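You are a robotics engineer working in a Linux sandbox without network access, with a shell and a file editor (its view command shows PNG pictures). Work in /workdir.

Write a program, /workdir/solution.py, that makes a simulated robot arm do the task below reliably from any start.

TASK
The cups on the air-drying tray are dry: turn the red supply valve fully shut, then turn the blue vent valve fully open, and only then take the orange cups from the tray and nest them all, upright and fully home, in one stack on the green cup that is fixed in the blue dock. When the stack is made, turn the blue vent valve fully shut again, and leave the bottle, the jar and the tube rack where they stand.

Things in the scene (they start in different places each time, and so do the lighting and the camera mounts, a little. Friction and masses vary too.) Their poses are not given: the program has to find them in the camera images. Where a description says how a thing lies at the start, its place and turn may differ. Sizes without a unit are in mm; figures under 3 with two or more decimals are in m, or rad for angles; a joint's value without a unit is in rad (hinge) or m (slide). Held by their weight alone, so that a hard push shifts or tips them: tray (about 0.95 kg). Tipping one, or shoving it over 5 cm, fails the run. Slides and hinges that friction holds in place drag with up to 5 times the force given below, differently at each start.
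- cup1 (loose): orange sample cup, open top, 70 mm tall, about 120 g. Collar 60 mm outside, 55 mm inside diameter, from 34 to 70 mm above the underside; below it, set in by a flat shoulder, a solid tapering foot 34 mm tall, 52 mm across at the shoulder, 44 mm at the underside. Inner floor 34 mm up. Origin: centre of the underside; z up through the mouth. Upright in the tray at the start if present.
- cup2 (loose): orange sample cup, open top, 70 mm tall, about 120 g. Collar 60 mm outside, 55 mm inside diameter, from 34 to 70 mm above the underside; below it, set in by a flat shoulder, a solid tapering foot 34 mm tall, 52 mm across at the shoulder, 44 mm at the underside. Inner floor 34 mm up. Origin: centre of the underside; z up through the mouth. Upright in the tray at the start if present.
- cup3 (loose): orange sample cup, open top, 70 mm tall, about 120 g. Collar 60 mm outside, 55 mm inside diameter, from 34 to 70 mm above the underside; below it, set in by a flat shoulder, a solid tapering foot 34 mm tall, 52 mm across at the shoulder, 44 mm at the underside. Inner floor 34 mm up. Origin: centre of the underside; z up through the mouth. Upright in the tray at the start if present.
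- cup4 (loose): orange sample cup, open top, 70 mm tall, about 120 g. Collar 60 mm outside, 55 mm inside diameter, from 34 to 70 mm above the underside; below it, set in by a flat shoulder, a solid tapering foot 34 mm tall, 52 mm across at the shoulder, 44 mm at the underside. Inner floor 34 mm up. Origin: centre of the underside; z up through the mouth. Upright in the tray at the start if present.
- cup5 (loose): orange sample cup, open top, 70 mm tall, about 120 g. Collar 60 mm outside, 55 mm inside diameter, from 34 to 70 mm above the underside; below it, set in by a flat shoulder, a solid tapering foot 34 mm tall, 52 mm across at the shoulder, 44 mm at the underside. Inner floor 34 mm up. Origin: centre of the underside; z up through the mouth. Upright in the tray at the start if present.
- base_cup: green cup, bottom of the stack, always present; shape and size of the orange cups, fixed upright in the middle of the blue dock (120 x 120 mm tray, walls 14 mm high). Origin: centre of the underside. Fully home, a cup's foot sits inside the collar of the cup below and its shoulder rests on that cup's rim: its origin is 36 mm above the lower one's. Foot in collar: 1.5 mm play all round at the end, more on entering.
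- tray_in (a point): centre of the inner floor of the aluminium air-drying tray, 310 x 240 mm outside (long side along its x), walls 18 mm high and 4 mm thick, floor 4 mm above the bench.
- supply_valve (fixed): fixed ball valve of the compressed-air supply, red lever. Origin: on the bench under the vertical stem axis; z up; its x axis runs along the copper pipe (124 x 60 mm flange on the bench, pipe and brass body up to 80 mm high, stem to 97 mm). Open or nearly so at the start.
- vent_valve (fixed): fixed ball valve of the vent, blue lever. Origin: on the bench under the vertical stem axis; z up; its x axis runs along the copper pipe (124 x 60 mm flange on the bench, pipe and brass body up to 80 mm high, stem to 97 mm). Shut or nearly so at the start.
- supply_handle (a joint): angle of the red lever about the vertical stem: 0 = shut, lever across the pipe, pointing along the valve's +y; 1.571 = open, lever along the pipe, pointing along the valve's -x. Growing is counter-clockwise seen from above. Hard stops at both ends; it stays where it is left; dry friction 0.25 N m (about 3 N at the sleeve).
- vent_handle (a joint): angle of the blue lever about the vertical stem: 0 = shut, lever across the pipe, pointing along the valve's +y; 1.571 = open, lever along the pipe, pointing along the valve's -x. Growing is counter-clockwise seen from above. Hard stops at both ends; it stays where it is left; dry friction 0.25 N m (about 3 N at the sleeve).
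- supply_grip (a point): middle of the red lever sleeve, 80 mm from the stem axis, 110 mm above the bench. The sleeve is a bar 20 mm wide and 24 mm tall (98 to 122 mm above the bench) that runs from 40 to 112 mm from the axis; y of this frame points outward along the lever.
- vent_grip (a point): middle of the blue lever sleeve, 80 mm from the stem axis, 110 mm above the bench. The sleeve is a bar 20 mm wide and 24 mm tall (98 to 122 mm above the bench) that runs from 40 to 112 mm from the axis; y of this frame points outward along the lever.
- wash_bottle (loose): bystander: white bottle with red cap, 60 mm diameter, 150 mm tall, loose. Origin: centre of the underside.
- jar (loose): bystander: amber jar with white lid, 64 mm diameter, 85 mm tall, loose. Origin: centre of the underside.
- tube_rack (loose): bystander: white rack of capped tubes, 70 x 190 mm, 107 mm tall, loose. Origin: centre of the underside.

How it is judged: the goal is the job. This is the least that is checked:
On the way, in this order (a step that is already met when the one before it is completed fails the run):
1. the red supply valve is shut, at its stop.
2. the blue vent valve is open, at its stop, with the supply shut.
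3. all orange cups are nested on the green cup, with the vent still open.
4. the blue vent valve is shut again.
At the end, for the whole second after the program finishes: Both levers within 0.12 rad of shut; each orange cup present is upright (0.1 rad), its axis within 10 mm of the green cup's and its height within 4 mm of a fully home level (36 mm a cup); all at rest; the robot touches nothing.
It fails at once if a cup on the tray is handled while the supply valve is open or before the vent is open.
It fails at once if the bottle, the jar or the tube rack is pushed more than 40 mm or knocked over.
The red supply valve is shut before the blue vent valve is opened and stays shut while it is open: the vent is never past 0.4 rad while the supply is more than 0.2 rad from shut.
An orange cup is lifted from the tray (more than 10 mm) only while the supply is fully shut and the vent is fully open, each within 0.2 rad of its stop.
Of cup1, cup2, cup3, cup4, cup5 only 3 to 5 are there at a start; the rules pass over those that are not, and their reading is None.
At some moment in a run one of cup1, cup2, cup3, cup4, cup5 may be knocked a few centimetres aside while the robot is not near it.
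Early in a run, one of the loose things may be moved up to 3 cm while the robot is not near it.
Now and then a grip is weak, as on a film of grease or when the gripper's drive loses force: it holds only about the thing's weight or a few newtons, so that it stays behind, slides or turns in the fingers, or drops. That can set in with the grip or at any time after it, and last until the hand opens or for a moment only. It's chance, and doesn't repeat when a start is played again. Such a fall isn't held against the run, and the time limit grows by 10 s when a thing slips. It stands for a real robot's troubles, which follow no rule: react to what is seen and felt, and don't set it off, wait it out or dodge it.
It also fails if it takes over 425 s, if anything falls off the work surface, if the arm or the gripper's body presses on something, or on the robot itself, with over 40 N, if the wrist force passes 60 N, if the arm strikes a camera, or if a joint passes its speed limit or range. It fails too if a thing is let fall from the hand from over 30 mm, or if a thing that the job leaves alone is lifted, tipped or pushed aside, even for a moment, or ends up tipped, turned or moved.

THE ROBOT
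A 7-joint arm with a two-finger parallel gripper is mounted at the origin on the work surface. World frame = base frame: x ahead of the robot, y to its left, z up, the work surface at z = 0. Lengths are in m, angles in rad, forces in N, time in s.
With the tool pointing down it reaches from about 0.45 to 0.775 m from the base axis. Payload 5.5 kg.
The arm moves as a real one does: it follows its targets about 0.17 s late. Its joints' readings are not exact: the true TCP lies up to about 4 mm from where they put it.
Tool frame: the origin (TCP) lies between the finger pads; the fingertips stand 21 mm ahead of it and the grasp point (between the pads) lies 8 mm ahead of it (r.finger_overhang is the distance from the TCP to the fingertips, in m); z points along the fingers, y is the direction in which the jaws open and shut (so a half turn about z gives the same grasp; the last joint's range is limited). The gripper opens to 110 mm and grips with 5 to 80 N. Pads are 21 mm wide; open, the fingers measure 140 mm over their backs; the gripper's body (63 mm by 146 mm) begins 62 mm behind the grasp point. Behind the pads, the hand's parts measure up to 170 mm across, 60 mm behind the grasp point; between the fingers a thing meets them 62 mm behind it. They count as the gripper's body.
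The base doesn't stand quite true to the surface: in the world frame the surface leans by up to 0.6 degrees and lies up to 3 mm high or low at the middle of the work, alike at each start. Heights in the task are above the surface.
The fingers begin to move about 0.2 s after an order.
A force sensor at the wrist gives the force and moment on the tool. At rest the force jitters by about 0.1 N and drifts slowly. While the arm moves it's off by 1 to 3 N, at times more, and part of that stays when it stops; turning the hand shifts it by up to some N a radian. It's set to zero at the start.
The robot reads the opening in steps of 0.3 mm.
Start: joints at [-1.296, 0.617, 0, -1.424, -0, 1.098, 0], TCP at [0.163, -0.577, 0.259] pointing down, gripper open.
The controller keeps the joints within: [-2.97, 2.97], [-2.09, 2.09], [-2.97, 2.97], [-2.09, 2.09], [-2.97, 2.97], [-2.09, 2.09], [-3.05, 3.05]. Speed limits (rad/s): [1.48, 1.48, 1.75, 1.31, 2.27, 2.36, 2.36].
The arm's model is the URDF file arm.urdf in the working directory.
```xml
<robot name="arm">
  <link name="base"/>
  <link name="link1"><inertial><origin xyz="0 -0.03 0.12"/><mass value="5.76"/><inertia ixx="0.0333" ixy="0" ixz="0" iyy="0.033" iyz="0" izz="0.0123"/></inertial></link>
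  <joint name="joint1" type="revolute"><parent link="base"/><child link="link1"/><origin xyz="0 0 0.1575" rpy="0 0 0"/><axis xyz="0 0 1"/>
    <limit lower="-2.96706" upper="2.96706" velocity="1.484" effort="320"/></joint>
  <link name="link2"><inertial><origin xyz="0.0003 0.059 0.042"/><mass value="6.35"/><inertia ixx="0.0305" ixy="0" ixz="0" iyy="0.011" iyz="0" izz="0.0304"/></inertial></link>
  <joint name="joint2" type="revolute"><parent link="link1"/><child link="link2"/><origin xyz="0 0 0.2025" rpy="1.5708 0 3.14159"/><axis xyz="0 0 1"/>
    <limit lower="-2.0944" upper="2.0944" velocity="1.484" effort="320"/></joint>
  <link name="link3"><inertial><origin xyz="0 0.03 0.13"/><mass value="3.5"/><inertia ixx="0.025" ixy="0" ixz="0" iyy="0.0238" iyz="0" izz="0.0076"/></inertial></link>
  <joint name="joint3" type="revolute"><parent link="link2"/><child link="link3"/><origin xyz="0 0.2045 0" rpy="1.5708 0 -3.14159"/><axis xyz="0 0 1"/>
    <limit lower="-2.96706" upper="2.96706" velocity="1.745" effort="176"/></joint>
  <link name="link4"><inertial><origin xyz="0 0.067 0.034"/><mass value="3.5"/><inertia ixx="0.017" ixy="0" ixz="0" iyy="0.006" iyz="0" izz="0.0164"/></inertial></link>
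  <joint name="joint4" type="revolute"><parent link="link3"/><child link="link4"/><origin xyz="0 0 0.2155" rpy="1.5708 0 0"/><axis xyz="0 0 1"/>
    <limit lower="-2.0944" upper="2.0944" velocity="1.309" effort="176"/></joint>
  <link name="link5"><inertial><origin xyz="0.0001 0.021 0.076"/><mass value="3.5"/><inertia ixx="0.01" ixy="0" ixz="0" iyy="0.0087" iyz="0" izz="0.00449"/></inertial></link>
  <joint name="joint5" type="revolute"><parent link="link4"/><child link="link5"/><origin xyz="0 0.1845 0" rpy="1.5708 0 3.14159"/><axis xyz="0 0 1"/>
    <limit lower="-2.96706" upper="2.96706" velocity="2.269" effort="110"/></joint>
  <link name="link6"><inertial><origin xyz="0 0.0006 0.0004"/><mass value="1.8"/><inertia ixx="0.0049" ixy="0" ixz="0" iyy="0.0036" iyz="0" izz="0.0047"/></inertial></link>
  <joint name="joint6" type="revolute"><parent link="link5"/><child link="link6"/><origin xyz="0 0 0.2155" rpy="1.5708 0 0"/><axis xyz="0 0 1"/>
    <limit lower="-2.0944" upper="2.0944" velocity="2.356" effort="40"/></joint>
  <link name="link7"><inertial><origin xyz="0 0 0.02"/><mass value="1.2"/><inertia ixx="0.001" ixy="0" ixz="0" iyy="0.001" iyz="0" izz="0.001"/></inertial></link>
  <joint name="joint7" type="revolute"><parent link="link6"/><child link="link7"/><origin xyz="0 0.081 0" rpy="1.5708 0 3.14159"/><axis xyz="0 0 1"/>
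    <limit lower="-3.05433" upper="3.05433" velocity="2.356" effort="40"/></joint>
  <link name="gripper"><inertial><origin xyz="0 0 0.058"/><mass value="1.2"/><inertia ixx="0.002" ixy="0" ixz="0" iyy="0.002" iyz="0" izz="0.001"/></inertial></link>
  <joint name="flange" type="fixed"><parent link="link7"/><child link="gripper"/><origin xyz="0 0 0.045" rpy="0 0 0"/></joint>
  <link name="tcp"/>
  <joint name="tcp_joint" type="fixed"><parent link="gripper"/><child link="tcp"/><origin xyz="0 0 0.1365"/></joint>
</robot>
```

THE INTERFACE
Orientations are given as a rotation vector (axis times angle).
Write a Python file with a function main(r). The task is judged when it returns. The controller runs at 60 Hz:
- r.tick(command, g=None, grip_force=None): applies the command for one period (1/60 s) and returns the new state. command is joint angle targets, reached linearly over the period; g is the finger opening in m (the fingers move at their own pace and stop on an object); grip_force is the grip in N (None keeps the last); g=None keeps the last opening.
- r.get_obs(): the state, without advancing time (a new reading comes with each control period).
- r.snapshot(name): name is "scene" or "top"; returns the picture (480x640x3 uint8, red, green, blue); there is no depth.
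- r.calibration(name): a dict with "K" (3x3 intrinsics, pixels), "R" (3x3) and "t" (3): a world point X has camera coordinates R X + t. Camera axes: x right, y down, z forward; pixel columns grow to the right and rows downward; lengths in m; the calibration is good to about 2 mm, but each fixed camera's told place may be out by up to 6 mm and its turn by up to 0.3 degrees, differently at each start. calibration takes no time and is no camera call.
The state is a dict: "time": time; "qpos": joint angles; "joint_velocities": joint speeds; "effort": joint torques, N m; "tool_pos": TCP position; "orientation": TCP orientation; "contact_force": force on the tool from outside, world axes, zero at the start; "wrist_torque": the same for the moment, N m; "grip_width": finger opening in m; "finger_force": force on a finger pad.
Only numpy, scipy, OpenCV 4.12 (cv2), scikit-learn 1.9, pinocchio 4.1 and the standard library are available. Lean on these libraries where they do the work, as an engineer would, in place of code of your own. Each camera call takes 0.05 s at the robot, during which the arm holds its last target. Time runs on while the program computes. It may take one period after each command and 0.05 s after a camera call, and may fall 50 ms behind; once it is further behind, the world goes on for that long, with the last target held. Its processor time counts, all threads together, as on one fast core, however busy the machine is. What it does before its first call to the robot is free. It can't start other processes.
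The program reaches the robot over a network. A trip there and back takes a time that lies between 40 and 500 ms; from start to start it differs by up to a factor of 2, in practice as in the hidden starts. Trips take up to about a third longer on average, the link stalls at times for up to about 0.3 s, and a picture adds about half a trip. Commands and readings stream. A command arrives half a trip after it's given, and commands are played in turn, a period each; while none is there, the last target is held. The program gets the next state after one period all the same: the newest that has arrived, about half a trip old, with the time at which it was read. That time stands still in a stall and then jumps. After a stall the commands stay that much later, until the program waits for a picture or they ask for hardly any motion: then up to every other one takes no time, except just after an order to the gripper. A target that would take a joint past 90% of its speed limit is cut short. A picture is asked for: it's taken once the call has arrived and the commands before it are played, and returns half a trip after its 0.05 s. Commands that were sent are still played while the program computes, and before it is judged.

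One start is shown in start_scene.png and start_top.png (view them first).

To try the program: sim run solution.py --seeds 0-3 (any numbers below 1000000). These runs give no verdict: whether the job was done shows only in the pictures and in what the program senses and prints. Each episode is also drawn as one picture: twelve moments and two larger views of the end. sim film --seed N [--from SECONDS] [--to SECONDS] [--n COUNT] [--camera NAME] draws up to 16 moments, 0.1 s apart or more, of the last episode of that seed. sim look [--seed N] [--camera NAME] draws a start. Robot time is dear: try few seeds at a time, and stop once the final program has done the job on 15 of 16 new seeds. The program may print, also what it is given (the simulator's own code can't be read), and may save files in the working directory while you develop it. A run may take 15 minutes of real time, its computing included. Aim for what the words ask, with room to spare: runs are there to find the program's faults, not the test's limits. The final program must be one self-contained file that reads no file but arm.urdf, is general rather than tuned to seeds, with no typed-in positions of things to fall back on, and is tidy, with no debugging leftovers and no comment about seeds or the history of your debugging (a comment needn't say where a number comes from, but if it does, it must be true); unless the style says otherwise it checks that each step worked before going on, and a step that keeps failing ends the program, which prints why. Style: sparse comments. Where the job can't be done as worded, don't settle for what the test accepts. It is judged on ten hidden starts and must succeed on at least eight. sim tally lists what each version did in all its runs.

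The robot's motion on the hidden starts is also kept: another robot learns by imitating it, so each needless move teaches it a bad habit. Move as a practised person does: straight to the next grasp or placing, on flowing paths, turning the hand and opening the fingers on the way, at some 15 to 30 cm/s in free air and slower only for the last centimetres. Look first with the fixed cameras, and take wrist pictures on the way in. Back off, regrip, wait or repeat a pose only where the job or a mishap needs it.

View /workdir/start_scene.png

View /workdir/start_top.png

```bash
cd /workdir; ls -la; sim --help; sim run --help; sim look --help; sim film --help; nproc; python3 -V
```

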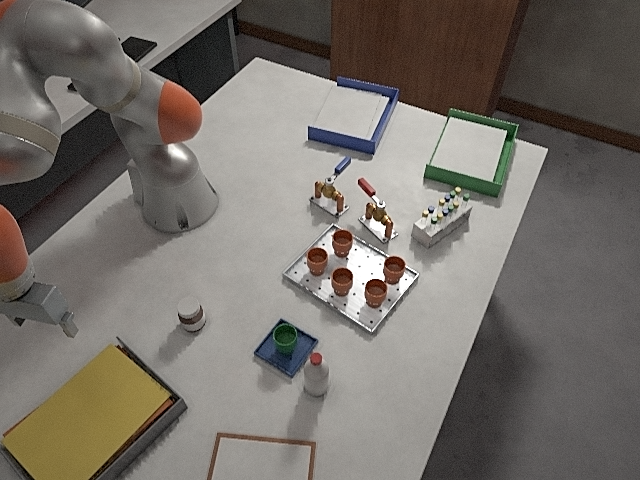

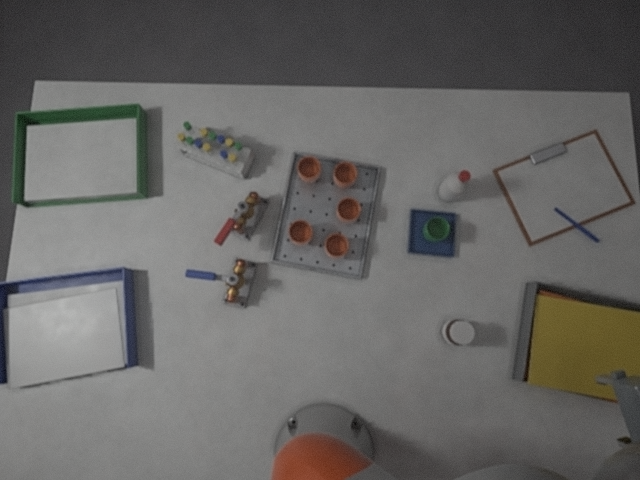

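```text
total 876
drwxr-xr-x  3 agent agent   4096 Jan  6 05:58 .
drwxr-xr-x 23 root  root    4096 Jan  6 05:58 ..
-rw-r--r--  1 agent agent   3287 Jan  1  1970 arm.urdf
drwxr-xr-x  2 agent agent   4096 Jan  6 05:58 pics
-rw-r--r--  1 agent agent 482423 Jan  1  1970 start_scene.png
-rw-r--r--  1 agent agent 394606 Jan  1  1970 start_top.png
usage: sim [-h] {run,look,film,tally} ...

positional arguments:
  {run,look,film,tally}

options:
  -h, --help            show this help message and exit
usage: sim run [-h] [--seeds SEEDS] [--film] program

positional arguments:
  program

options:
  -h, --help     show this help message and exit
  --seeds SEEDS
  --film
usage: sim look [-h] [--seed SEED] [--camera CAMERA]

options:
  -h, --help       show this help message and exit
  --seed SEED
  --camera CAMERA
usage: sim film [-h] [--seed SEED] [--from START] [--to STOP] [--n N]
                [--camera CAMERA]

options:
  -h, --help       show this help message and exit
  --seed SEED
  --from START
  --to STOP
  --n N
  --camera CAMERA
4
Python 3.13.15
```

```bash
cd /workdir; sim look --seed 1; sim look --seed 2 --camera top; ls pics; sim tally
cat > cap.py <<'E'
import numpy as np, pickle, time, os
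def main(r):
    o=r.get_obs(); print(o); print([a for a in dir(r) if not a.startswith('_')], r.finger_overhang)
    d={'cal':{n:r.calibration(n) for n in('scene','top')}}
    print(d['cal'])
    for n in('scene','top'):
        d[n]=[]
        for i in range(3):
            d[n].append(r.snapshot(n)); print(r.get_obs()['time'])
    os.makedirs('data',exist_ok=True)
    pickle.dump(d,open('data/c_%d.pkl'%time.time_ns(),'wb'))
E
time sim run cap.py --seeds 0-1; ls data pics
```

```text
picture: /workdir/pics/look_1.png
picture: /workdir/pics/look_2.png
look_1.png
look_2.png
no runs yet
seed 0: ran (4.74 s)
  peaks (forces smoothed over 0.04 s; joint_speed as a share of its limit): {'wrist_N': 0.03, 'joint_speed': 0.0}
  printed:
    {'time': 0.0, 'qpos': array([-1.29600270e+00,  6.17298785e-01,  5.22523381e-06, -1.42439850e+00,
           -1.65722266e-08,  1.09829275e+00,  5.21623474e-06]), 'joint_velocities': array([-7.26731858e-04, -6.61257382e-04, -8.70252255e-04, -2.87033889e-04,
            4.42373173e-04,  1.27259301e-03,  8.26720180e-05]), 'effort': array([-7.79833651e-02, -6.02343088e+01, -4.73383318e-01,  2.47902463e+01,
           -6.36532625e-01, -1.52588169e-02,  5.59174648e-02]), 'tool_pos': array([ 0.16281043, -0.57748331,  0.25851149]), 'orientation': array([ 1.89547543e+00,  2.50374456e+00, -1.51508986e-03]), 'contact_force': array([0., 0., 0.]), 'wrist_torque': array([-0.00326688, -0.00211314, -0.00491391]), 'finger_force': 0.0, 'grip_width': 0.11052300000000001}
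    ['IKError', 'calibration', 'finger_overhang', 'get_obs', 'snapshot', 'tick'] 0.021
    {'scene': {'K': array([[508.14488124,   0.        , 323.44093431],
           [  0.        , 508.14488124, 239.09064885],
           [  0.        ,   0.        ,   1.        ]]), 'R': array([[ 0.89157527,  0.45287015,  0.00147056],
           [ 0.35514485, -0.69715911, -0.62276906],
           [-0.2810083 ,  0.55576776, -0.78240433]]), 't': array([-0.47223165, -0.11077254,  1.63436053])}, 'top': {'K': array([[461.84130696,   0.        , 322.50948918],
           [  0.        , 461.84130696, 237.02244593],
           [  0.        ,   0.        ,   1.        ]]), 'R': array([[-0.00728815, -0.99996467, -0.00418771],
           [-0.98108754,  0.0079605 , -0.19340077],
           [ 0.19342728,  0.00269898, -0.9811109 ]]), 't': array([0.01500932, 0.5368112 , 1.12876064])}}
    0.3833
    0.9833
    1.5
    2.0583
    2.6667
    3.2917
seed 1: ran (3.73 s)
  peaks (forces smoothed over 0.04 s; joint_speed as a share of its limit): {'wrist_N': 0.03, 'joint_speed': 0.0}
  printed:
    {'time': 0.0, 'qpos': array([-1.29599946e+00,  6.17301755e-01,  7.05379513e-07, -1.42440172e+00,
            8.98968786e-07,  1.09830132e+00, -1.18982686e-06]), 'joint_velocities': array([-0.00060832, -0.00036054,  0.00067463,  0.00041347,  0.00054402,
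            0.00065795,  0.00031466]), 'effort': array([-6.98200144e-02, -6.01735657e+01, -4.44181904e-01,  2.48625541e+01,
           -5.82423458e-01,  8.07078235e-03,  5.49663915e-02]), 'tool_pos': array([ 0.16280904, -0.57747956,  0.25850855]), 'orientation': array([ 1.89547625e+00,  2.50376008e+00, -1.50336012e-03]), 'contact_force': array([0., 0., 0.]), 'wrist_torque': array([ 0.0048491 , -0.01109451,  0.00328242]), 'finger_force': 0.0, 'grip_width': 0.11052300000000001}
    ['IKError', 'calibration', 'finger_overhang', 'get_obs', 'snapshot', 'tick'] 0.021
    {'scene': {'K': array([[508.14488124,   0.        , 323.44093431],
           [  0.        , 508.14488124, 239.09064885],
           [  0.        ,   0.        ,   1.        ]]), 'R': array([[ 0.89415564,  0.44768577,  0.00794585],
           [ 0.3463834 , -0.68036299, -0.64585195],
           [-0.28373267,  0.58024448, -0.76342132]]), 't': array([-0.47910572, -0.10204669,  1.61645507])}, 'top': {'K': array([[461.84130696,   0.        , 322.50948918],
           [  0.        , 461.84130696, 237.02244593],
           [  0.        ,   0.        ,   1.        ]]), 'R': array([[-0.04146817, -0.99902495, -0.01515066],
           [-0.97862341,  0.04366914, -0.2009707 ],
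           [ 0.20143636,  0.0064929 , -0.97948008]]), 't': array([0.04885787, 0.53163382, 1.14844853])}}
    0.3
    0.65
    1.0167
    1.4333
    1.9
    2.275
2 run
data:
c_1799215165809728801.pkl
c_1799215167762891977.pkl

pics:
look_1.png
look_2.png

real	0m11.532s
user	0m0.045s
sys	0m0.017s
```

View /workdir/pics/look_1.png

View /workdir/pics/look_2.png

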